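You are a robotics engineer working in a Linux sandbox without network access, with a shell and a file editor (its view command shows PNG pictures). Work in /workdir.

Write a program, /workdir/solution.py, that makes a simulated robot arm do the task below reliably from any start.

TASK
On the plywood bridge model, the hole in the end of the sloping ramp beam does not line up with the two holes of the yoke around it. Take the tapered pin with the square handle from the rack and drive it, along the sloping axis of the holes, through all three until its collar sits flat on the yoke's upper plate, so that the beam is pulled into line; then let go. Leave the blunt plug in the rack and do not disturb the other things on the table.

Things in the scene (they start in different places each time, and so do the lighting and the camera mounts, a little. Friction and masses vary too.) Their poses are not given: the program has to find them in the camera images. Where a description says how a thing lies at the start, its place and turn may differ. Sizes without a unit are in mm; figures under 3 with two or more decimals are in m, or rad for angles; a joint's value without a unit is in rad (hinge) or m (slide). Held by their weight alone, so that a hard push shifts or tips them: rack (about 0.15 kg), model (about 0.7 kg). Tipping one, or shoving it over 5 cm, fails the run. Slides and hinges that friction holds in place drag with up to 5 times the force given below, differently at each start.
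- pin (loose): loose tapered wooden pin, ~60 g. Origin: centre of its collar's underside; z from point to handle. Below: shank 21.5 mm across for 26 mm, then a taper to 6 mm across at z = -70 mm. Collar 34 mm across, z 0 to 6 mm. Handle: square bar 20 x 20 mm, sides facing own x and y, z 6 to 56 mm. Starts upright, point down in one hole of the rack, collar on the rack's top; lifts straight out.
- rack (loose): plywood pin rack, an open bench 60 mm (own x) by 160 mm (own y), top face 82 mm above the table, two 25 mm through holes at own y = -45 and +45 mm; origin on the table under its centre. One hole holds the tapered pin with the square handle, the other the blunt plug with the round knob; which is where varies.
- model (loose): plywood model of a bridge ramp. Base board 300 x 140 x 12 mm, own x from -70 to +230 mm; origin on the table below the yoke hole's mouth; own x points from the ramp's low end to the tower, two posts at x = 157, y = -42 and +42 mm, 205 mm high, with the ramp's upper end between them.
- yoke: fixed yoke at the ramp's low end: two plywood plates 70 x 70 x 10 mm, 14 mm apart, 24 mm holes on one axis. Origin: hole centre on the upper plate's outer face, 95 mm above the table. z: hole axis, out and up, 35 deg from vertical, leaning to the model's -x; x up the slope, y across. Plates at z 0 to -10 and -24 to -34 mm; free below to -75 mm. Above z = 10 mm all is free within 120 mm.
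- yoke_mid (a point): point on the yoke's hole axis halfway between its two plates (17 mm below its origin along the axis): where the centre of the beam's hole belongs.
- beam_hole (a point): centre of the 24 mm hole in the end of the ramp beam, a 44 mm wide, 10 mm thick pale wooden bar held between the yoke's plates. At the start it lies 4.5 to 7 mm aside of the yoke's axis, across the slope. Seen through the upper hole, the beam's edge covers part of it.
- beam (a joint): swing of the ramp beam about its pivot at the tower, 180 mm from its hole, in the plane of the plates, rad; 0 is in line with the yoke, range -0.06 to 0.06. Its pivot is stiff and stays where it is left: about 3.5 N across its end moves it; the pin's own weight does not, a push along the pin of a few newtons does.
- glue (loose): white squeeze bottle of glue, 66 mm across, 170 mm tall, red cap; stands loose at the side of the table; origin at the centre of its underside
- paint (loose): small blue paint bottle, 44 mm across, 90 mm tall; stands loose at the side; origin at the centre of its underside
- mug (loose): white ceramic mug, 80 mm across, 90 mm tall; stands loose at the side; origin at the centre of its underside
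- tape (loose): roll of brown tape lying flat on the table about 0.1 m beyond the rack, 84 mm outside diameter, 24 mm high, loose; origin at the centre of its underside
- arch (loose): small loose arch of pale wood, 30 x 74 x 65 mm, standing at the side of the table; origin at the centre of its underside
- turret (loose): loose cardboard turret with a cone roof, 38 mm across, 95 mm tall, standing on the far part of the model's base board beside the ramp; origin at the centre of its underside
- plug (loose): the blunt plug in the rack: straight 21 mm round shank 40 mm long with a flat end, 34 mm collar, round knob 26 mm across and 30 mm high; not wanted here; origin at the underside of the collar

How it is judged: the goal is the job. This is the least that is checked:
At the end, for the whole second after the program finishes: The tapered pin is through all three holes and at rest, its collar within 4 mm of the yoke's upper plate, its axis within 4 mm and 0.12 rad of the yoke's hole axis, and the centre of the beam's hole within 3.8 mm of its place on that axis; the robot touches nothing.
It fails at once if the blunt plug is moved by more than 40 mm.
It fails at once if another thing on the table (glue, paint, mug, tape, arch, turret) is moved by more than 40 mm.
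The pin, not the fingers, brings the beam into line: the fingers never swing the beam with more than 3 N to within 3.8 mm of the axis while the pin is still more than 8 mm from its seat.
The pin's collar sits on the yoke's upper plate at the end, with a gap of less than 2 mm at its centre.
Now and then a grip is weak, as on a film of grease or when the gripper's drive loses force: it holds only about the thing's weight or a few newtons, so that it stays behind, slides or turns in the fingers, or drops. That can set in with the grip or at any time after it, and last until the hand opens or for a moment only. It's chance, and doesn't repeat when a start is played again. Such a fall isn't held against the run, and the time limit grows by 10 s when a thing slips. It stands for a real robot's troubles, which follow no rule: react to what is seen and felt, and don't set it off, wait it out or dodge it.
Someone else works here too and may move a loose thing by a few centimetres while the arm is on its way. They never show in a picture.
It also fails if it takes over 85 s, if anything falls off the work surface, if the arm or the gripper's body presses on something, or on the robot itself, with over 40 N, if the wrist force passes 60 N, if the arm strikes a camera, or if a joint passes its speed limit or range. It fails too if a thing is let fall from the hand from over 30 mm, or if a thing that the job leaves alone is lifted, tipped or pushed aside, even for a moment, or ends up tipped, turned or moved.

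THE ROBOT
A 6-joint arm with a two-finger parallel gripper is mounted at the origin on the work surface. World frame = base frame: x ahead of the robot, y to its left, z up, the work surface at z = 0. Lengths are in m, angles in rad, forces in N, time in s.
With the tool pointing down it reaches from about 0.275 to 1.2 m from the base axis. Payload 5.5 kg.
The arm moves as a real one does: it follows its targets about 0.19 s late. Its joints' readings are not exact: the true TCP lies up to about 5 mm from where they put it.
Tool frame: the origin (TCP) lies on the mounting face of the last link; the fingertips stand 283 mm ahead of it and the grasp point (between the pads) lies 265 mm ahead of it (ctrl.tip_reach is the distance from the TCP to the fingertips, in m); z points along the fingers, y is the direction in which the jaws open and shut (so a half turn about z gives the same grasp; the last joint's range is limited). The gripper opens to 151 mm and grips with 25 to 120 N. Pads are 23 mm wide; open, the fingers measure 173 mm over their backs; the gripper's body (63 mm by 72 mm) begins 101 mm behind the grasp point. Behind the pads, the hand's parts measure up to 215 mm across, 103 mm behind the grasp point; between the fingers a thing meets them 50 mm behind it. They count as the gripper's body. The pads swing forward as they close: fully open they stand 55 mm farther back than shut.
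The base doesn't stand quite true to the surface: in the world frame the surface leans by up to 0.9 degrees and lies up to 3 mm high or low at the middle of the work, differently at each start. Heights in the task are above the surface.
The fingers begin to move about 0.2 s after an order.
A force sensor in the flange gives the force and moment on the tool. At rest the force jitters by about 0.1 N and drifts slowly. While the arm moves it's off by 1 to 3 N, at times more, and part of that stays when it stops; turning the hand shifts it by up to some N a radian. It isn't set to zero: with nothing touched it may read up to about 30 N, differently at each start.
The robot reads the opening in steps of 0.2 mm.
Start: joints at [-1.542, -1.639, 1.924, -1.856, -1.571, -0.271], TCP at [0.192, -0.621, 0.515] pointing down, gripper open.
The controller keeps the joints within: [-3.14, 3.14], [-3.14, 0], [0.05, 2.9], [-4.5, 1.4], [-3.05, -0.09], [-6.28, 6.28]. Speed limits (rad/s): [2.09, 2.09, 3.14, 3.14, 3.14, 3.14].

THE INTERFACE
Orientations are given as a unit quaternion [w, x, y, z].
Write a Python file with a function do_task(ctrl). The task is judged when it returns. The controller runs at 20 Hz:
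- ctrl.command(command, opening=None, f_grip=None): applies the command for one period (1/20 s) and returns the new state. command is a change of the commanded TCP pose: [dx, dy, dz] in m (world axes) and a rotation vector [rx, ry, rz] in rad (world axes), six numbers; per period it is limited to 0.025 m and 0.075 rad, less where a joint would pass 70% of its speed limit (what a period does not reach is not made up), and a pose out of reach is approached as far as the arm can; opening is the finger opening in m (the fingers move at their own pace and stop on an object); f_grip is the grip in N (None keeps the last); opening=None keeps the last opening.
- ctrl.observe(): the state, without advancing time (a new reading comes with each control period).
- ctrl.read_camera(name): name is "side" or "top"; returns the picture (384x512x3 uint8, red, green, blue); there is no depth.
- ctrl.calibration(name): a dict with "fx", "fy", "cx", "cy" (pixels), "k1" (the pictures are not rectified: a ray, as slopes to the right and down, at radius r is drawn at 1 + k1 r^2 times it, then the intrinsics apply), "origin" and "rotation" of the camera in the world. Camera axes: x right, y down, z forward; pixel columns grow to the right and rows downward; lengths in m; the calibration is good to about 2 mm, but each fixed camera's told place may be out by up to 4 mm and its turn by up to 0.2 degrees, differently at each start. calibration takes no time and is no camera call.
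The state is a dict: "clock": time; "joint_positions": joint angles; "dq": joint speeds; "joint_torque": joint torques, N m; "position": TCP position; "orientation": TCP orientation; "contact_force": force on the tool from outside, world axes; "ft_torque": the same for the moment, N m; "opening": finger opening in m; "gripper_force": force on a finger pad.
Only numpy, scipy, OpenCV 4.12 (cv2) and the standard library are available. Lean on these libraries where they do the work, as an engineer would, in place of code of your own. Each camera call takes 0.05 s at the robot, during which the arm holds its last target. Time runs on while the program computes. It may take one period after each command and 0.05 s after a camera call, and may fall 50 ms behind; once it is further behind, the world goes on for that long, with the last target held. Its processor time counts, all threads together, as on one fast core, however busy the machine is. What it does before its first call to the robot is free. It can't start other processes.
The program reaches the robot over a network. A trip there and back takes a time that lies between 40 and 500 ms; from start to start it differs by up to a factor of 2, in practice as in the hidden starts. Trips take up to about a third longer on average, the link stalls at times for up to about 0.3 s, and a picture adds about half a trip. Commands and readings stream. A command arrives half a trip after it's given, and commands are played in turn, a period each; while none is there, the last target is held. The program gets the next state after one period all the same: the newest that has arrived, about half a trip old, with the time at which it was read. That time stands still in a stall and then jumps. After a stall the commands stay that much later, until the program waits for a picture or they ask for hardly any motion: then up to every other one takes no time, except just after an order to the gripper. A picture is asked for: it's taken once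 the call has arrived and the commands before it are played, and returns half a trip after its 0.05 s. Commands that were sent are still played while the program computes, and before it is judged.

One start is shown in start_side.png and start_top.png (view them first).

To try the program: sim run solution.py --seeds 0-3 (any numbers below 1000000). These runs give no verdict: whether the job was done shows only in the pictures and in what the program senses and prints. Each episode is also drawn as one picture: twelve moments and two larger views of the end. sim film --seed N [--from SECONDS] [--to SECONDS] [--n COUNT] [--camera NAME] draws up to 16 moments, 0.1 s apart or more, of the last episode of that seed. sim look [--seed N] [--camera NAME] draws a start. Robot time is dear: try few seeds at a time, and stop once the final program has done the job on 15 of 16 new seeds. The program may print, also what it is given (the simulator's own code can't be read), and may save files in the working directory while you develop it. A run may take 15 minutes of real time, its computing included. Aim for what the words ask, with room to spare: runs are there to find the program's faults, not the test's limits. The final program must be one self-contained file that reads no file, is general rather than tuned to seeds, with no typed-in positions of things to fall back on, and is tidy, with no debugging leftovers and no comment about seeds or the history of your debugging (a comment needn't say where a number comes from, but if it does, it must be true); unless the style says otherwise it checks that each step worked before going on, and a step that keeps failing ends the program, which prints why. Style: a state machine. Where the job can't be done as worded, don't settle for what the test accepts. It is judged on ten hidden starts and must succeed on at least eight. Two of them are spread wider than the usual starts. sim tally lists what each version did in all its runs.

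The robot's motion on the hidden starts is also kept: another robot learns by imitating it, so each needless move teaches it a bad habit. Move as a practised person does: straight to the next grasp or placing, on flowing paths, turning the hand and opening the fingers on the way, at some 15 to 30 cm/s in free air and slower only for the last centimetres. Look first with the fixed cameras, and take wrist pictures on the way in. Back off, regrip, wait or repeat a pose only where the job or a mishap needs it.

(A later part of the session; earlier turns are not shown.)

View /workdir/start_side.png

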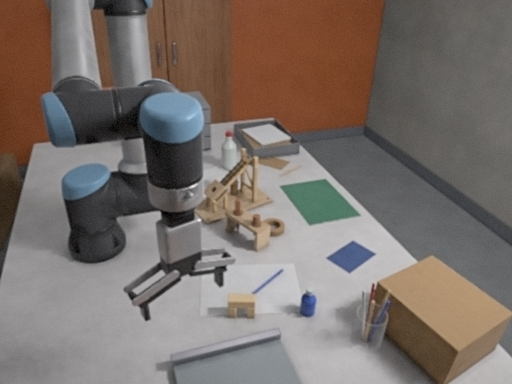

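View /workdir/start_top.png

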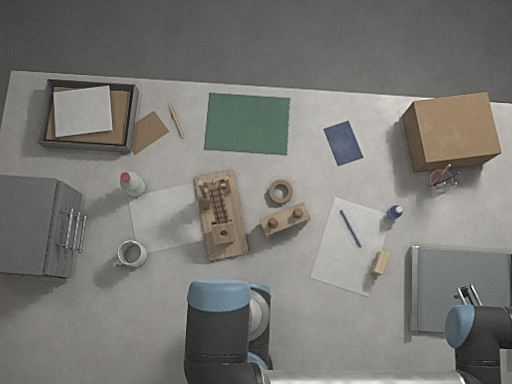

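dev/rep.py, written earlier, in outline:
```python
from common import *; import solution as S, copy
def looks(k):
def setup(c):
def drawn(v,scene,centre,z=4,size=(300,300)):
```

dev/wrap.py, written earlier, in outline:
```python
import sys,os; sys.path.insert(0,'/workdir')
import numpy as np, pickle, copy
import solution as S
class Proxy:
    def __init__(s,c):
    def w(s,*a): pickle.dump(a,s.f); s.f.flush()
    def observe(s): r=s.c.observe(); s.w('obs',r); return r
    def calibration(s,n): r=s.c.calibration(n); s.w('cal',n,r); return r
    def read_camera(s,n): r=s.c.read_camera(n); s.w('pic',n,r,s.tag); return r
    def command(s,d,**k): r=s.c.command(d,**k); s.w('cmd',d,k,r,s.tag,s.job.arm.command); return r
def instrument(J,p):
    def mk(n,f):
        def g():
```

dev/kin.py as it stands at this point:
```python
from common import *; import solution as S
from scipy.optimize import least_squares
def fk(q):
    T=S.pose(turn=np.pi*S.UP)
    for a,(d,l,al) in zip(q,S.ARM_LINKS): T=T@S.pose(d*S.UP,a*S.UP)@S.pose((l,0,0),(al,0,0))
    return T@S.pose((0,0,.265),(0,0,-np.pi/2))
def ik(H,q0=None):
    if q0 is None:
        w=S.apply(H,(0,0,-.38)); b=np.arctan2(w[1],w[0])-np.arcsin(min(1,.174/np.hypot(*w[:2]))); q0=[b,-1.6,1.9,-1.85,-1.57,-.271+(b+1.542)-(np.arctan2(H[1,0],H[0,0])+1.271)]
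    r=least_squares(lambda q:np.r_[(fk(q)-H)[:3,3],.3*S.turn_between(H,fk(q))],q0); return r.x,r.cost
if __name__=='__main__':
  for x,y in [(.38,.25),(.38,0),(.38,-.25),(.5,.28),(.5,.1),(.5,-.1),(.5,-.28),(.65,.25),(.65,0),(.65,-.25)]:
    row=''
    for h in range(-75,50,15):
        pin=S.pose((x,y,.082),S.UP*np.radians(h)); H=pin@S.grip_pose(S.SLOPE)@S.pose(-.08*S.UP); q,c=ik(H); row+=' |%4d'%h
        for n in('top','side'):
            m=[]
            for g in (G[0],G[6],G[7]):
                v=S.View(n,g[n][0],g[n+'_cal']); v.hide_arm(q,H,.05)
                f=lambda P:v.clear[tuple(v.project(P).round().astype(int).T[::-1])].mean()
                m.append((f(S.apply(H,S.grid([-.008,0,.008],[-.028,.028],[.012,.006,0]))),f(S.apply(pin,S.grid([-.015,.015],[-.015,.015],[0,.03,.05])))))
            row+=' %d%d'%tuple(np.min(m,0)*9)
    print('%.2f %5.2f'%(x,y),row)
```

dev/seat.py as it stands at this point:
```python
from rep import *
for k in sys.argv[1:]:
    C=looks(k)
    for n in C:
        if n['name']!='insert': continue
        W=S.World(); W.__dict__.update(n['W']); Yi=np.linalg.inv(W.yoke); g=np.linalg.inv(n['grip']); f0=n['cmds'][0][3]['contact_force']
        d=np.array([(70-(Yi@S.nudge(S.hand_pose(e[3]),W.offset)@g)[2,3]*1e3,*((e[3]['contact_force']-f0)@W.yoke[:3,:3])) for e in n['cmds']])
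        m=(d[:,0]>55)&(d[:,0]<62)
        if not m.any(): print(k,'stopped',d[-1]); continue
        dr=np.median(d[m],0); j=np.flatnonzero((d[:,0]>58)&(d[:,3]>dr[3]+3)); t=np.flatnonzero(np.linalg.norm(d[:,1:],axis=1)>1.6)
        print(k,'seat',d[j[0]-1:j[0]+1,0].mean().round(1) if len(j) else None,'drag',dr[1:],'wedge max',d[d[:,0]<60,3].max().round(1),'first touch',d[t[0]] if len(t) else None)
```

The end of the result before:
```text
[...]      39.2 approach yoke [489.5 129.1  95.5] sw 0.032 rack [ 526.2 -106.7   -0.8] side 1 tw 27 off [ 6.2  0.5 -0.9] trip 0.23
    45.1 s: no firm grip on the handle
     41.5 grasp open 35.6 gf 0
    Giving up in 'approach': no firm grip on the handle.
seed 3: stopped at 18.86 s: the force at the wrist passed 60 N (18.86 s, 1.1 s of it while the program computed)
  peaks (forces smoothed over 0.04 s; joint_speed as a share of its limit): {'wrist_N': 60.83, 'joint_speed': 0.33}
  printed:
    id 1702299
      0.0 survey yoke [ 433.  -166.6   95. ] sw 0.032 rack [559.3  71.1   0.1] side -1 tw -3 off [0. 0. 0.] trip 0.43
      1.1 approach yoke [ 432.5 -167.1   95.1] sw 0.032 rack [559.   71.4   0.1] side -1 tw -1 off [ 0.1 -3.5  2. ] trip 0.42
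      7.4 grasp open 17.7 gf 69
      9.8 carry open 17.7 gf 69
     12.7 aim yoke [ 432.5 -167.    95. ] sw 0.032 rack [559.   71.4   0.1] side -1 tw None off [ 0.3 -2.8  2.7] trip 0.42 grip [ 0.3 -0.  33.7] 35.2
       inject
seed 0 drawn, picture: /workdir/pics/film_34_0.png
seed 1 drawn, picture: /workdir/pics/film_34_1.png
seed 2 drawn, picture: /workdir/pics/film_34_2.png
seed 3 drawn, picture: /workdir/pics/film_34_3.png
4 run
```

```bash
cd /workdir/dev; python3 -c "
from rep import *
forces(1702299,2)
ims=[]
for k in (1959049,1787562):
    c=[c for c in looks(k) if c['name']=='find_pin'][0]; W,V,h,op=setup(c)
    for v in V: ims.append(cv2.resize((v.rgb*(.7+.3*v.clear[...,None]))[100:340,120:440]*1.2,None,fx=2.5,fy=2.5,interpolation=cv2.INTER_CUBIC))
show(ims,2)
" | tail -32
```

View /workdir/dev/z.png

```text
insert 15.44 cmd 1.5 got -4.5 [-0.1 -2.2] [-0.4 -0.8 -0.2] 17.7
insert 15.54 cmd 2.4 got -3.2 [-0.1 -2.2] [ 0.2 -0.4 -0.3] 17.7
insert 15.66 cmd 3.3 got -2.0 [-0.1 -2.3] [ 0.6 -0.4  0.2] 17.7
insert 15.71 cmd 4.2 got -1.5 [-0.1 -2.3] [ 0.3 -0.4 -0.3] 17.7
insert 15.86 cmd 5.0 got -0.3 [-0.1 -2.3] [-0.2 -0.1 -0.1] 17.7
insert 15.96 cmd 5.9 got 0.6 [-0.1 -2.3] [ 0.1 -0.4  0.1] 17.7
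insert 16.02 cmd 6.8 got 1.2 [-0.1 -2.3] [-0.4 -0.6  0.1] 17.7
insert 16.16 cmd 7.7 got 2.4 [-0.1 -2.3] [-0.3 -0.  -0.1] 17.7
insert 16.26 cmd 8.6 got 3.3 [-0.1 -2.3] [ 0.4 -0.3  0.6] 17.7
insert 16.36 cmd 9.5 got 4.2 [-0.1 -2.3] [-0.1 -0.5  0.3] 17.7
insert 16.46 cmd 10.4 got 5.1 [-0.1 -2.3] [-0.1 -0.2  0.3] 17.7
insert 16.52 cmd 11.3 got 5.7 [-0.1 -2.3] [-0.2 -0.3  0.1] 17.7
insert 16.66 cmd 12.2 got 6.8 [-0.1 -2.3] [-0.3 -0.2  0.3] 17.7
insert 16.73 cmd 13.1 got 7.5 [-0.1 -2.2] [-0.1 -0.4  0.2] 17.7
insert 16.82 cmd 14.0 got 8.3 [-0.1 -2.3] [-0.5 -0.4  0.3] 17.7
insert 16.94 cmd 14.9 got 9.4 [-0.1 -2.3] [-0.5  0.6  0.4] 17.7
insert 17.04 cmd 16.2 got 10.3 [-0.1 -2.3] [-0.   0.1  0.4] 17.7
insert 17.15 cmd 19.0 got 11.2 [-0.1 -2.3] [ 0.2 -0.1 -0. ] 17.7
insert 17.23 cmd 23.0 got 12.0 [-0.1 -2.3] [ 0.5 -0.2 -0.1] 17.7
insert 17.32 cmd 27.0 got 12.7 [-0.1 -2.3] [ 0.2 -0.  -0.2] 17.7
insert 17.44 cmd 31.0 got 13.8 [-0.1 -2.3] [-0.2  0.1  0.5] 17.7
insert 17.54 cmd 35.0 got 14.8 [-0.1 -2.3] [-0.2 -0.1  0.2] 17.7
insert 17.66 cmd 39.0 got 16.7 [-0.  -2.2] [ 0.  -0.7  0.3] 17.7
insert 17.73 cmd 43.0 got 18.5 [-0.  -2.1] [ 0.7 -0.3  0.1] 17.7
insert 17.86 cmd 46.5 got 23.2 [-0.  -1.7] [0.  0.1 0.8] 21.5
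insert 17.96 cmd 49.4 got 27.1 [ 0.  -1.4] [1.9 4.3 0.3] 35.6
insert 18.05 cmd 52.0 got 30.7 [ 0.  -1.2] [-0.  -0.5  0.7] 36.1
insert 18.14 cmd 54.1 got 34.4 [-0.  -0.8] [ 0.6 -1.2  0.4] 36.1
insert 18.25 cmd 56.0 got 38.7 [ 0.  -0.5] [ 0.7 -0.2  0.3] 36.1
insert 18.35 cmd 57.6 got 42.5 [-0.  -0.2] [0.7 1.2 1.4] 25.8
insert 18.46 cmd 58.9 got 45.8 [ 0.4 -0.5] [ 6.3  5.8 20.6] 14.3
insert 18.55 cmd 60.1 got 48.3 [ 1.  -0.6] [10.7  8.8 30.2] 14.3
```

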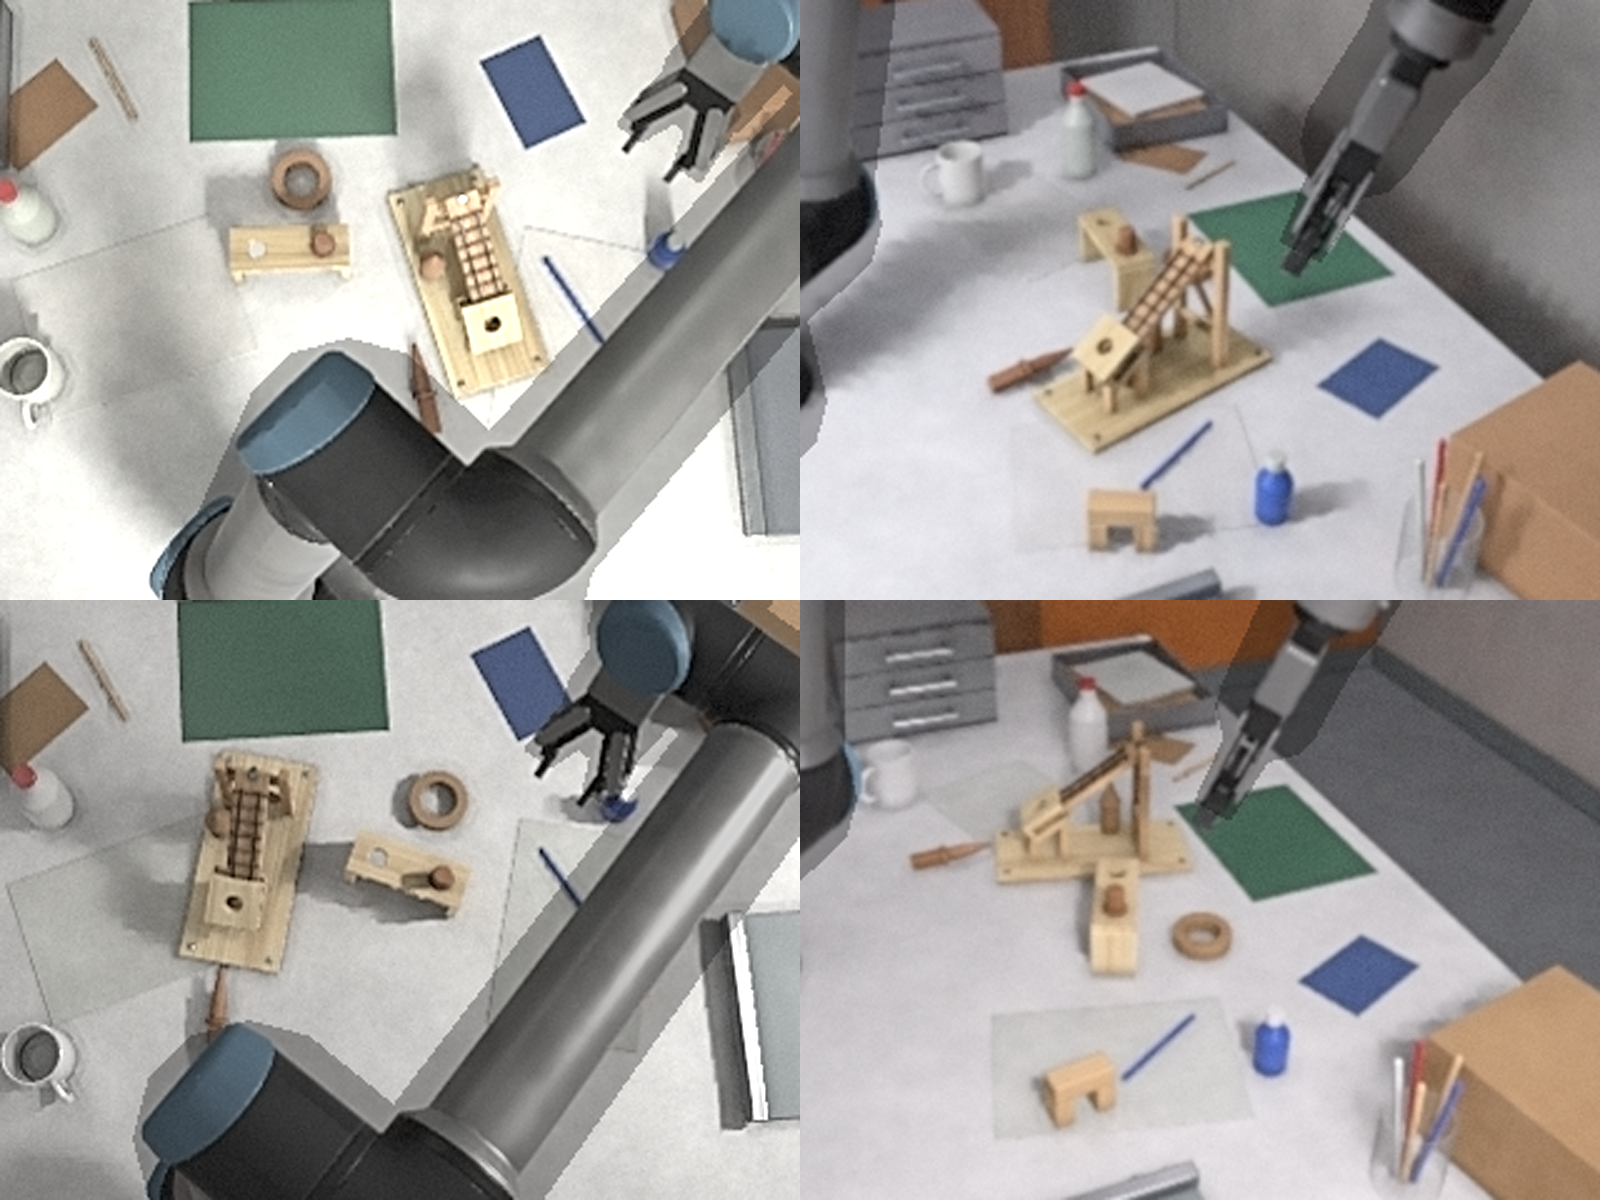

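```bash
cd /workdir; cat > dev/slip.py <<'E'
import sys; sys.path.insert(0,'/workdir/dev')
from wrap import *
def do_task(ctrl):
    p=Proxy(ctrl); J=S.Job(p); rel=J.release
    def release():
        a=J.arm; a.hold(.8,f_grip=25.); T=a.target; ax=J.world.yoke[:3,2]
        for i in range(70):
            a.step(S.nudge(T,-ax*i*.0001))
            if i%6==0: print('  ',i/10,round(J.depth_of(a.hand)*1e3,1),a.force@J.world.yoke[:3,:3],round(a.opening*1e3,1),round(a.state['gripper_force']))
            if np.linalg.norm(a.force)>46: break
        return None
    J.release=release; instrument(J,p); J.run()
E
sim run dev/slip.py --seeds 16-17 | grep -v drawn
cd dev; cat > t6.py <<'E'
from kin import *
P=S.grid(np.arange(.18,.66,.02),np.arange(-.3,.31,.02),[.02]); P=P[np.hypot(P[:,0],P[:,1])>.24]
for x,y,h,l,z in [(.6,-.4,-.7,.4,.27),(.6,-.55,-.8,.6,.3),(.5,-.6,-1,.6,.3),(.45,-.6,-1.3,.6,.3),(.4,-.6,-1.3,.6,.3),(.5,-.5,-1.3,.6,.3),(.45,-.45,-1.3,.6,.3),(.55,-.6,-1.3,.6,.3),(.192,-.62,-1.27,0,.25),(.3,-.6,-1.3,.3,.4),(.45,-.5,-1.4,.6,.35),(.5,.45,1.2,.6,.3),(.3,.55,1.5,.6,.3)]:
    H=S.pose((x,y,z),h*S.UP)@S.grip_pose(l); q,c=ik(H); r=[]
    for n in('top','side'):
        m=[]
        for g in (G[0],G[6],G[7]):
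            v=S.View(n,g[n][0],g[n+'_cal']); v.hide_arm(q,H,.05); cl=v.clear[tuple(v.project(P).round().astype(int).T[::-1])]; m.append((cl.mean(),cl[P[:,0]<.42].mean()))
        r.append(np.min(m,0).round(2))
    print(x,y,h,l,z,r,q.round(2),round(c,5))
E
python3 t6.py
```

```text
seed 16: ran (23.42 s, 1.29 s of it while the program computed)
  peaks (forces smoothed over 0.04 s; joint_speed as a share of its limit): {'wrist_N': 55.54, 'joint_speed': 0.25}
  printed:
    id 1892055
      0.0 survey yoke [ 498.8 -223.3   95. ] sw 0.032 rack [614.   96.1  -1.5] side -1 tw -29 off [0. 0. 0.] trip 0.28
      0.8 approach yoke [ 499.  -223.4   95.2] sw 0.032 rack [613.8  96.4  -1.5] side -1 tw -30 off [-1.2 -4.7 -6.2] trip 0.28
      7.0 grasp open 17.9 gf 69
      9.1 carry open 17.7 gf 69
     12.3 aim yoke [ 498.9 -223.8   95. ] sw 0.032 rack [613.8  96.4  -1.5] side -1 tw None off [-0.7 -4.6 -6.2] trip 0.28 grip [-0.1  0.  30.3] 35.0
     13.1 insert open 17.7 gf 70
       0.0 66.9 [ 4.1 -2.2  4.8] 17.7 70
       0.6 67.0 [ 4.6 -2.7  4.4] 17.7 70
       1.2 67.1 [ 5.4 -0.  13.1] 17.7 71
       1.8 67.3 [ 6.9  2.3 25. ] 17.7 72
       2.4 67.7 [ 8.5  2.6 31.1] 17.7 73
       3.0 68.1 [10.8  3.2 37.2] 17.9 74
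       3.6 68.5 [12.8  3.7 43.1] 17.9 75
     19.1 release 
seed 17: ran (24.87 s, 1.12 s of it while the program computed)
  peaks (forces smoothed over 0.04 s; joint_speed as a share of its limit): {'wrist_N': 59.59, 'joint_speed': 0.22}
  printed:
    id 2060341
      0.0 survey yoke [478.8 106.5  95. ] sw 0.032 rack [ 424.7 -164.5   -3.4] side -1 tw -29 off [0. 0. 0.] trip 0.37
      1.0 approach yoke [478.8 106.4  95.1] sw 0.032 rack [ 424.5 -164.5   -3.9] side -1 tw -28 off [-4.7  4.9 -3.1] trip 0.41
      6.3 grasp open 17.7 gf 69
      9.0 carry open 17.7 gf 70
     12.1 aim yoke [478.2 105.9  94.8] sw 0.032 rack [ 424.5 -164.5   -3.9] side -1 tw None off [-5.9  5.5 -3. ] trip 0.41 grip [-1.5  0.  33. ] 34.4
     13.2 insert open 17.7 gf 72
       0.0 69.8 [7.7 0.9 8.1] 17.7 71
       0.6 69.8 [7.7 0.6 8. ] 17.7 71
       1.2 69.8 [ 7.9  1.  10.6] 17.7 72
       1.8 70.0 [ 8.2  1.  31.7] 17.7 74
       2.4 70.4 [10.   0.5 40. ] 17.7 75
     20.8 release 
2 run
0.6 -0.4 -0.7 0.4 0.27 [array([0.62, 0.3 ], dtype=float32), array([0.98, 0.97], dtype=float32)] [-0.81 -1.28  1.4  -1.29 -1.61 -0.1 ] 0.0
0.6 -0.55 -0.8 0.6 0.3 [array([0.58, 0.43], dtype=float32), array([0.97, 0.95], dtype=float32)] [-0.92 -0.97  0.92 -0.92 -1.64 -0.1 ] 0.0
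0.5 -0.6 -1 0.6 0.3 [array([0.66, 0.44], dtype=float32), array([0.95, 0.91], dtype=float32)] [-1.08 -1.04  1.03 -0.96 -1.62 -0.07] 0.0
0.45 -0.6 -1.3 0.6 0.3 [array([0.71, 0.48], dtype=float32), array([0.91, 0.89], dtype=float32)] [-1.19 -1.12  1.15 -1.   -1.51  0.09] 0.0
0.4 -0.6 -1.3 0.6 0.3 [array([0.74, 0.5 ], dtype=float32), array([0.85, 0.87], dtype=float32)] [-1.24 -1.16  1.21 -1.02 -1.54  0.05] 0.0
0.5 -0.5 -1.3 0.6 0.3 [array([0.67, 0.41], dtype=float32), array([0.95, 0.91], dtype=float32)] [-1.1  -1.21  1.28 -1.05 -1.46  0.17] 0.0
0.45 -0.45 -1.3 0.6 0.3 [array([0.76, 0.53], dtype=float32), array([0.92, 0.91], dtype=float32)] [-1.12 -1.33  1.44 -1.08 -1.47  0.15] 0.0
0.55 -0.6 -1.3 0.6 0.3 [array([0.68, 0.45], dtype=float32), array([0.95, 0.91], dtype=float32)] [-1.1  -1.01  0.99 -0.95 -1.46  0.17] 0.0
0.192 -0.62 -1.27 0 0.25 [array([0.87, 0.75], dtype=float32), array([0.51, 0.12], dtype=float32)] [-1.54 -1.66  1.88 -1.79 -1.57 -0.27] 0.0
0.3 -0.6 -1.3 0.3 0.4 [array([0.86, 0.73], dtype=float32), array([0.66, 0.8 ], dtype=float32)] [-1.36 -1.44  1.36 -1.19 -1.59 -0.06] 0.0
0.45 -0.5 -1.4 0.6 0.35 [array([0.73, 0.47], dtype=float32), array([0.93, 0.89], dtype=float32)] [-1.17 -1.28  1.29 -0.99 -1.44  0.19] 0.0
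0.5 0.45 1.2 0.6 0.3 [array([0.95, 0.91], dtype=float32), array([1., 1.], dtype=float32)] [ 0.64 -1.27  1.37 -1.14 -1.87 -0.47] 0.0
0.3 0.55 1.5 0.6 0.3 [array([1., 1.], dtype=float32), array([1., 1.], dtype=float32)] [ 0.97 -1.34  1.46 -1.16 -1.86 -0.45] 0.0
```

```bash
cd /workdir; sed -i 's/a.hold(.8,f_grip=25.)/a.hold(.8,opening=0.,f_grip=25.)/; s/>46/>38/; s/i\*.0001/i*.00007/; s/range(70)/range(110)/; s/i%6==0/i%8==0/; s/i\/10,/round(i*.07,1),/' dev/slip.py; sim run dev/slip.py --seeds 18 | grep -v drawn; sed -i 's/^def do_task(ctrl):/def do_task(ctrl):\n    S.GRIP_FORCE=25./' dev/slip.py;  sim run dev/slip.py --seeds 19 | grep -v drawn
cd dev; sed -i 's/^for x,y,h,l,z in .*/for x,y,h,l,z in [(.38,.42,1.35,.6,.32),(.38,.42,.9,.6,.32),(.35,.45,.9,.3,.32),(.3,.5,0,0,.32),(.35,.42,1.0,.5,.32)]:/' t6.py; python3 t6.py
```

```text
seed 18: ran (32.82 s, 1.61 s of it while the program computed)
  peaks (forces smoothed over 0.04 s; joint_speed as a share of its limit): {'wrist_N': 46.37, 'joint_speed': 0.39}
  printed:
    id 1706226
      0.0 survey yoke [ 427.9 -122.6   95. ] sw 0.032 rack [555.1 106.6   0.4] side 1 tw 24 off [0. 0. 0.] trip 0.32
      0.9 approach yoke [ 427.8 -121.8   94.8] sw 0.032 rack [555.2 106.8   0.3] side 1 tw 33 off [-0.7  1.2 -1.2] trip 0.32
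      7.5 grasp open 17.7 gf 70
    11.8 s: the pin slipped out
     10.7 carry open 10.3 gf 0
     11.8 approach yoke [ 427.8 -121.6   94.7] sw 0.032 rack [555.1 106.5   0.8] side 1 tw 32 off [-0.5  1.4 -2. ] trip 0.31
     14.6 grasp open 17.5 gf 70
     17.8 carry open 17.5 gf 72
     20.9 aim yoke [ 427.5 -121.2   94.2] sw 0.032 rack [555.1 106.5   0.8] side 1 tw None off [-0.3  2.2 -1.3] trip 0.31 grip [ 1.   0.  34.2] 36.1
     21.9 insert open 17.5 gf 74
       0.0 68.6 [ 5.5 -3.1  3.6] 17.5 73
       0.6 68.6 [ 5.7 -2.9  3.8] 17.5 73
       1.1 68.8 [ 6.7 -0.8 16.9] 17.5 75
       1.7 69.1 [ 8.1  0.9 28.2] 17.5 76
       2.2 69.6 [10.2  1.1 35.1] 17.5 77
     28.6 release 
1 run
seed 19: ran (33.3 s, 1.77 s of it while the program computed)
  peaks (forces smoothed over 0.04 s; joint_speed as a share of its limit): {'wrist_N': 43.41, 'joint_speed': 0.29}
  printed:
    id 1902020
      0.0 survey yoke [ 476.7 -163.4   95. ] sw 0.032 rack [410.3 195.6   1.4] side 1 tw -12 off [0. 0. 0.] trip 0.26
      0.7 approach yoke [ 476.4 -163.5   95.4] sw 0.032 rack [409.3 195.3   4.9] side 1 tw -13 off [-0.1  2.6  4.3] trip 0.26
      7.0 grasp open 19.9 gf 24
    10.3 s: the pin slipped out
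      9.3 carry open 1.1 gf 0
     10.3 approach yoke [ 476.3 -163.5   95.4] sw 0.032 rack [409.3 195.4   5.2] side 1 tw -20 off [-0.2  2.9  4.2] trip 0.26
     12.5 grasp open 20.2 gf 24
    15.7 s: the pin slipped out
     14.7 carry open 11.6 gf 0
     15.7 approach yoke [ 476.2 -163.5   95.5] sw 0.032 rack [409.4 194.9   5.6] side 1 tw -20 off [-0.5  2.6  4.4] trip 0.25
     17.9 grasp open 19.3 gf 25
     20.1 carry open 19.3 gf 25
     23.4 aim yoke [ 476.  -162.9   94.9] sw 0.032 rack [409.4 194.9   5.6] side 1 tw None off [-0.5  2.9  3.8] trip 0.25 grip [-0.4 -0.  32. ] 34.9
     24.2 insert open 19.3 gf 28
       0.0 66.4 [ 9.5 -2.5 11.8] 19.3 27
       0.6 66.4 [ 9.3 -2.4 12.9] 19.3 27
       1.1 66.6 [10.   1.  30.4] 19.3 29
     29.9 release 
1 run
0.38 0.42 1.35 0.6 0.32 [array([0.99, 0.97], dtype=float32), array([1., 1.], dtype=float32)] [ 0.74 -1.46  1.57 -1.17 -1.9  -0.52] 0.0
0.38 0.42 0.9 0.6 0.32 [array([0.96, 0.92], dtype=float32), array([1., 1.], dtype=float32)] [ 0.63 -1.42  1.51 -1.08 -1.72 -0.23] 0.0
0.35 0.45 0.9 0.3 0.32 [array([0.96, 0.93], dtype=float32), array([1., 1.], dtype=float32)] [ 0.65 -1.61  1.68 -1.35 -1.64 -0.24] 0.0
0.3 0.5 0 0 0.32 [array([0.98, 0.97], dtype=float32), array([1., 1.], dtype=float32)] [ 0.73 -1.79  1.87 -1.65 -1.57  0.73] 0.0
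0.35 0.42 1.0 0.5 0.32 [array([0.97, 0.94], dtype=float32), array([1., 1.], dtype=float32)] [ 0.67 -1.52  1.6  -1.18 -1.73 -0.3 ] 0.0
```

```bash
cd /workdir/dev; python3 -c "
from rep import *
for k in (1706226,1902020):
    for c in looks(k):
        if c['name']=='carry' and len(c['cmds'])<40:
            z0=c['cmds'][0][3]['position'][2]; print([(round((e[3]['position'][2]-z0)*1e3),round(e[3]['opening']*1e3,1),round(e[3]['gripper_force'])) for e in c['cmds']])
forces(1902020,5)
K=[1831872,2297039,1587081,2139966,1998297,1703850,1759397,2226194,1919134,1742839,1892702,1892055,2060341,1706226,1902020]
ims=[]
for k in K[-4:]:
    C=looks(k); i=[c['name'] for c in C].index('aim'); c=C[i]; n=C[i+1]
    W,V,hand,op=setup(dict(c,W=n['W'])); ims+=drawn(V[0],W.scene()+[S.finger_thing(hand,op)+S.pin_thing(n['pin'])],S.apply(n['pin'],(0,0,-.07)),9,(460,460))
show(ims,3)
"; python3 seat.py 1892702 1892055 2060341 1706226 1902020
```

View /workdir/dev/z.png

```text
[(0, 17.7, 70), (0, 17.7, 70), (0, 17.5, 70), (0, 17.5, 71), (0, 19.5, 12), (0, 19.7, 6), (0, 19.9, 4), (0, 19.9, 4), (-1, 19.9, 4), (0, 19.9, 3), (0, 19.9, 3), (0, 19.9, 3), (1, 19.9, 3), (2, 19.9, 3), (5, 19.9, 3), (9, 19.9, 3), (14, 19.9, 3), (19, 19.9, 3), (27, 19.9, 2), (34, 19.7, 3), (43, 19.5, 3), (52, 10.3, 0)]
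[(0, 19.9, 24), (0, 19.9, 24), (0, 19.9, 24), (0, 19.0, 31), (0, 19.7, 11), (0, 19.9, 4), (0, 19.9, 4), (0, 19.9, 4), (0, 19.9, 4), (0, 19.9, 4), (1, 19.9, 4), (3, 19.9, 4), (4, 19.9, 4), (8, 19.9, 4), (10, 19.9, 4), (18, 19.9, 3), (24, 19.9, 3), (30, 19.7, 3), (40, 19.5, 4), (46, 16.6, 0), (59, 1.1, 0)]
[(0, 20.2, 24), (0, 20.2, 24), (0, 20.2, 24), (0, 20.2, 24), (0, 20.2, 24), (0, 20.2, 24), (0, 20.2, 24), (0, 20.2, 24), (0, 20.2, 24), (0, 19.0, 30), (0, 19.7, 12), (1, 19.7, 8), (2, 19.7, 7), (4, 19.7, 7), (7, 19.7, 7), (10, 19.7, 6), (17, 19.7, 5), (23, 19.7, 5), (32, 19.7, 5), (39, 19.3, 6), (49, 11.6, 0)]
insert 25.18 cmd -3.6 got -19.7 [ 0.5 -1.1] [ 0.6  0.2 -0. ] 19.3
insert 25.43 cmd -0.7 got -9.2 [-0. -2.] [0.1 0.3 0.1] 19.3
insert 25.68 cmd 2.3 got -3.7 [-0.1 -2.3] [0.4 0.1 0.1] 19.3
insert 25.93 cmd 5.3 got -0.3 [-0.1 -2.3] [-0.1  0.2  0.4] 19.3
insert 26.18 cmd 8.3 got 2.5 [-0.  -2.3] [0.3 0.6 0.2] 19.3
insert 26.43 cmd 11.2 got 5.5 [-0.1 -2.3] [0.6 0.1 0. ] 19.3
insert 26.68 cmd 14.2 got 8.5 [-0.1 -2.3] [0.8 0.2 0.3] 19.3
insert 26.93 cmd 19.6 got 11.5 [-0.1 -2.3] [0.5 0.3 0.4] 19.3
insert 27.16 cmd 29.6 got 14.2 [-0.  -2.3] [ 0.6 -0.   0.6] 19.3
insert 27.43 cmd 39.6 got 20.9 [ 0.1 -2.1] [ 1.1 -1.5  1. ] 19.3
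insert 27.68 cmd 48.4 got 30.2 [ 0.2 -1.3] [ 1.3 -1.6  1.3] 19.3
insert 27.90 cmd 54.4 got 39.1 [ 0.7 -0.8] [ 4.3 -1.1  5.7] 19.3
insert 28.18 cmd 58.5 got 48.7 [ 0.9 -0.4] [ 4.3 -1.3  4.7] 19.3
insert 28.43 cmd 61.2 got 54.6 [ 1.  -0.4] [ 5.5 -1.   3.5] 19.3
insert 28.67 cmd 63.1 got 58.4 [ 1.  -0.4] [ 5.8 -1.   3.7] 19.3
insert 28.93 cmd 64.4 got 61.2 [ 1.1 -0.4] [ 5.6 -0.4  4. ] 19.3
insert 29.18 cmd 65.2 got 63.0 [ 1.1 -0.4] [ 6.1 -0.7  3.8] 19.3
insert 29.42 cmd 66.1 got 64.2 [ 1.1 -0.4] [ 6.2 -0.7  3.8] 19.3
insert 29.68 cmd 66.9 got 65.2 [ 1.2 -0.4] [ 6.3 -0.4  3.6] 19.3
insert 29.93 cmd 67.8 got 65.8 [ 1.3 -0.4] [ 7.4  2.4 21.3] 19.3
release 29.98 cmd 66.8 got 65.9 [ 1.3 -0.4] [ 7.3  3.6 26.7] 19.3
release 30.20 cmd 66.8 got 66.4 [ 2.  -0.8] [10.4  2.  32.9] 19.3
release 30.47 cmd 66.8 got 66.5 [ 2.1 -0.9] [ 9.8 -1.9 15.8] 19.3
release 30.72 cmd 66.8 got 66.4 [ 2.1 -0.9] [ 9.9 -2.6 11.8] 19.3
release 30.97 cmd 67.0 got 66.4 [ 2.  -0.9] [ 9.9 -2.9 11.8] 19.3
release 31.23 cmd 67.3 got 66.4 [ 2.1 -0.9] [10.1 -2.1 14.1] 19.3
release 31.48 cmd 67.7 got 66.5 [ 2.2 -0.9] [10.4  0.6 25.9] 19.3
release 31.73 cmd 68.0 got 66.6 [ 2.3 -0.9] [10.8  2.2 38.1] 19.3
1892702 seat 65.0 drag [ 3.1 -2.1  2.1] wedge max 3.6 first touch [33.4  0.2 -1.7  0.4]
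1892055 seat 66.4 drag [ 1.8 -0.8  3.2] wedge max 4.8 first touch [43.   0.6 -1.5  1.8]
2060341 seat 69.0 drag [3.  3.  5.1] wedge max 6.3 first touch [39.5  0.5  2.2  0.7]
1706226 seat 67.9 drag [ 2.1 -2.3  2.2] wedge max 3.8 first touch [31.5  0.1 -1.7  0.6]
1902020 seat 65.6 drag [ 5.8 -0.9  3.5] wedge max 5.8 first touch [17.4  0.4 -0.9  1.4]
```

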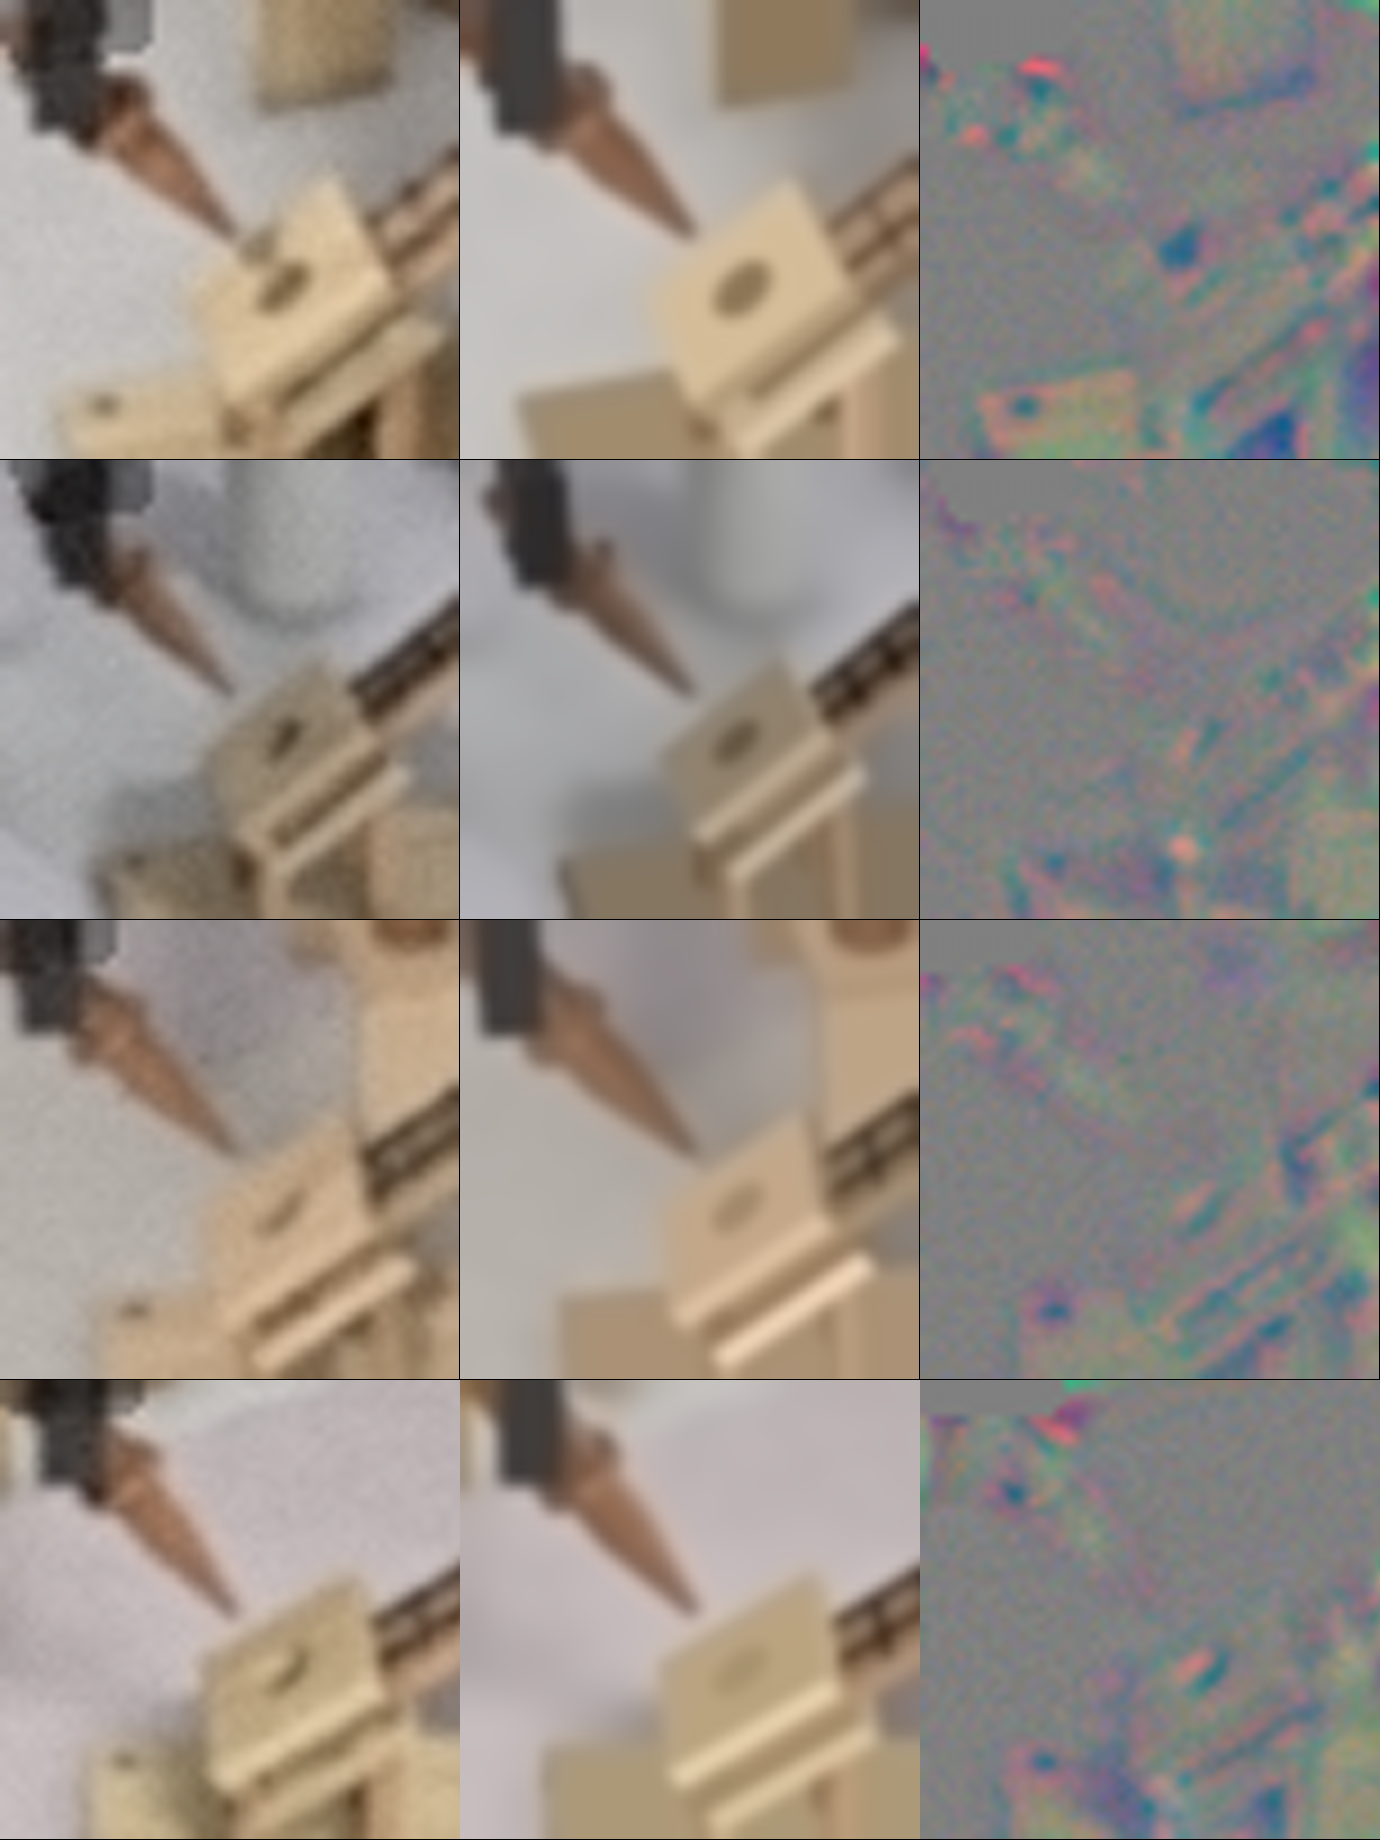

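```bash
cd /workdir/dev; cat > t7.py <<'E'
from rep import *
from multiprocessing import Pool
K=[1901648,1831872,2297039,1587081,2139966,1998297,1703850,1759397,2226194,1919134,1742839,1892702,1892055,2060341,1706226,1902020]
D=[]
for k in K:
    C=looks(k); i=max(j for j,c in enumerate(C) if c['name']=='aim'); c=C[i]; n=C[i+1]
    W=S.World(); W.__dict__.update(n['W']); Yi=np.linalg.inv(W.yoke); g=np.linalg.inv(n['grip']); f0=n['cmds'][0][3]['contact_force']
    d=np.array([(70-(Yi@S.nudge(S.hand_pose(e[3]),W.offset)@g)[2,3]*1e3,*((e[3]['contact_force']-f0)@W.yoke[:3,:3])) for e in n['cmds']])
    dr=np.median(d[(d[:,0]>55)&(d[:,0]<62)],0); j=np.flatnonzero((d[:,0]>58)&(d[:,3]>dr[3]+3))[0]
    D.append((setup(dict(c,W=n['W'])),n['pin'],d[j-1:j+1,0].mean()-70,dr[1]))
def one(a):
    i,p=a; (W,V,hand,op),pin,seat,fx=D[i]
    H=S.Shape().cone((p['cd'],)*2,(0,p['ct']),'peg',3).box((-10,10),(-10,10),(6,56),'peg',3)
    K_=S.Shape().cone((p['sd'],)*2,(-p['sl'],0),p['m'],3).cone((p['td'],p['sd']),(-70,-p['sl']),p['m'],3)
    S.MISFIT[:]=p['mf']
    jaw=hand[:3,1]
    P=lambda x:S.nudge(pin,x[:3]+hand[:3,:3]@(x[3],0,x[4]),x[5]*jaw,.034*S.UP)
    x,c=S.fit(V,lambda x:[S.finger_thing(S.nudge(hand,x[:3]),op)+[(H,P(x)),(K_,P(x))]]+W.scene(),S.outline(S.pin_thing(pin)),[.001]*5+[.02],[.0015]*3+[.003]*2+[.03],rounds=p['r'])
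    dd=(S.apply(P(x),(0,0,-.02))-S.apply(pin,(0,0,-.02)))@W.yoke[:3,:3]*1e3
    return c,seat-dd[2],dd[0],np.degrees(x[5])
p=dict(cd=34,ct=6,sd=21.5,sl=26,td=6,m='peg',r=10,mf=(5,2,1.5))
with Pool(4) as pool:
    for ch in [{},dict(r=20),dict(m='sh'),dict(cd=32),dict(cd=36),dict(ct=4),dict(ct=8),dict(sd=20),dict(sd=23),dict(sl=20),dict(sl=32),dict(td=4),dict(td=8),dict(mf=(5,1,.7)),dict(mf=(5,8,8)),dict(mf=(15,2,1.5))]:
        o=np.array(pool.map(one,[(i,dict(p,**ch)) for i in range(len(D))])); print(ch,round(o[:,0].sum()),'seat err %.2f sd %.2f dx %.2f dturn %.2f'%(o[:,1].mean(),o[:,1].std(),o[:,2].mean(),o[:,3].mean()))
print(np.mean([d[2] for d in D]),np.std([d[2] for d in D]),np.corrcoef([d[2] for d in D],[d[3] for d in D])[0,1])
for d in D: print(round(d[2],1),round(d[3],1),d[0][0].yoke[:3,3]*1e3,round(np.degrees(S.heading(d[0][0].model))),d[0][0].offset*1e3)
E
OMP_NUM_THREADS=1 OPENBLAS_NUM_THREADS=1 python3 t7.py
```

```text
{} 15292 seat err -2.18 sd 1.94 dx 0.03 dturn -0.23
{'r': 20} 15330 seat err -2.12 sd 1.91 dx 0.05 dturn -0.23
{'m': 'sh'} 15188 seat err -2.42 sd 1.72 dx -0.04 dturn -0.27
{'cd': 32} 15138 seat err -1.90 sd 1.81 dx -0.02 dturn -0.21
{'cd': 36} 15568 seat err -2.44 sd 2.03 dx 0.09 dturn -0.25
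{'ct': 4} 15190 seat err -2.50 sd 1.69 dx 0.02 dturn -0.17
{'ct': 8} 15473 seat err -1.98 sd 2.01 dx 0.03 dturn -0.19
{'sd': 20} 15310 seat err -2.03 sd 1.85 dx -0.05 dturn -0.23
{'sd': 23} 15483 seat err -2.28 sd 1.97 dx 0.06 dturn -0.23
{'sl': 20} 15346 seat err -1.88 sd 1.91 dx -0.05 dturn -0.22
{'sl': 32} 15454 seat err -2.32 sd 1.98 dx 0.03 dturn -0.17
{'td': 4} 15250 seat err -1.29 sd 1.81 dx -0.04 dturn -0.14
{'td': 8} 15615 seat err -2.67 sd 1.91 dx 0.04 dturn -0.22
{'mf': (5, 1, 0.7)} 31434 seat err -2.14 sd 2.11 dx 0.06 dturn -0.34
{'mf': (5, 8, 8)} 6939 seat err -1.89 sd 1.51 dx -0.11 dturn -0.04
{'mf': (15, 2, 1.5)} 10014 seat err -2.25 sd 2.10 dx 0.12 dturn -0.25
-2.1765531099980304 1.7068770116578031 -0.6266165203112054
-0.2 2.2 [532.5 190.6  95. ] -14 [-2.9 -2.  -5.8]
-3.6 5.6 [428.8 -88.3  94.5] -8 [-3.3 -1.2  1.5]
-2.4 3.3 [490.8  81.6  95.6] -5 [-1.8 -3.8 -3.5]
-4.5 5.1 [ 440.  -137.7   94.5] -9 [-0.9 -1.6 -2. ]
-0.0 2.9 [429.2 178.2  95.7] 10 [ 0.2 -2.2 -3. ]
-0.8 1.2 [ 522.8 -126.8   95.3] 9 [ 4.1  1.  -3. ]
0.7 0.2 [381.4 169.3  95.3] -16 [-6.1 -1.3  1. ]
-1.9 0.5 [ 466.7 -155.1   93.8] -11 [ 1.4  3.4 -5.3]
-2.6 3.8 [ 405.9 -145.5   94.6] -9 [ 4.1  0.6 -2.8]
-0.5 2.7 [ 457.  -186.4   94.4] 13 [-2.1  3.7 -4.4]
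-2.9 2.3 [479.6 222.3  94.1] -16 [ 0.1  2.8 -5.4]
-5.0 3.1 [450.4 191.2  95.2] -17 [ 3.5  1.1 -3.9]
-3.6 1.8 [ 498.9 -223.8   95. ] -5 [-0.7 -4.6 -6.2]
-1.0 3.0 [478.2 105.9  94.8] -4 [-5.9  5.5 -3. ]
-2.1 2.1 [ 427.5 -121.2   94.2] -15 [-0.3  2.2 -1.3]
-4.4 5.8 [ 476.  -162.9   94.9] -15 [-0.5  2.9  3.8]
```

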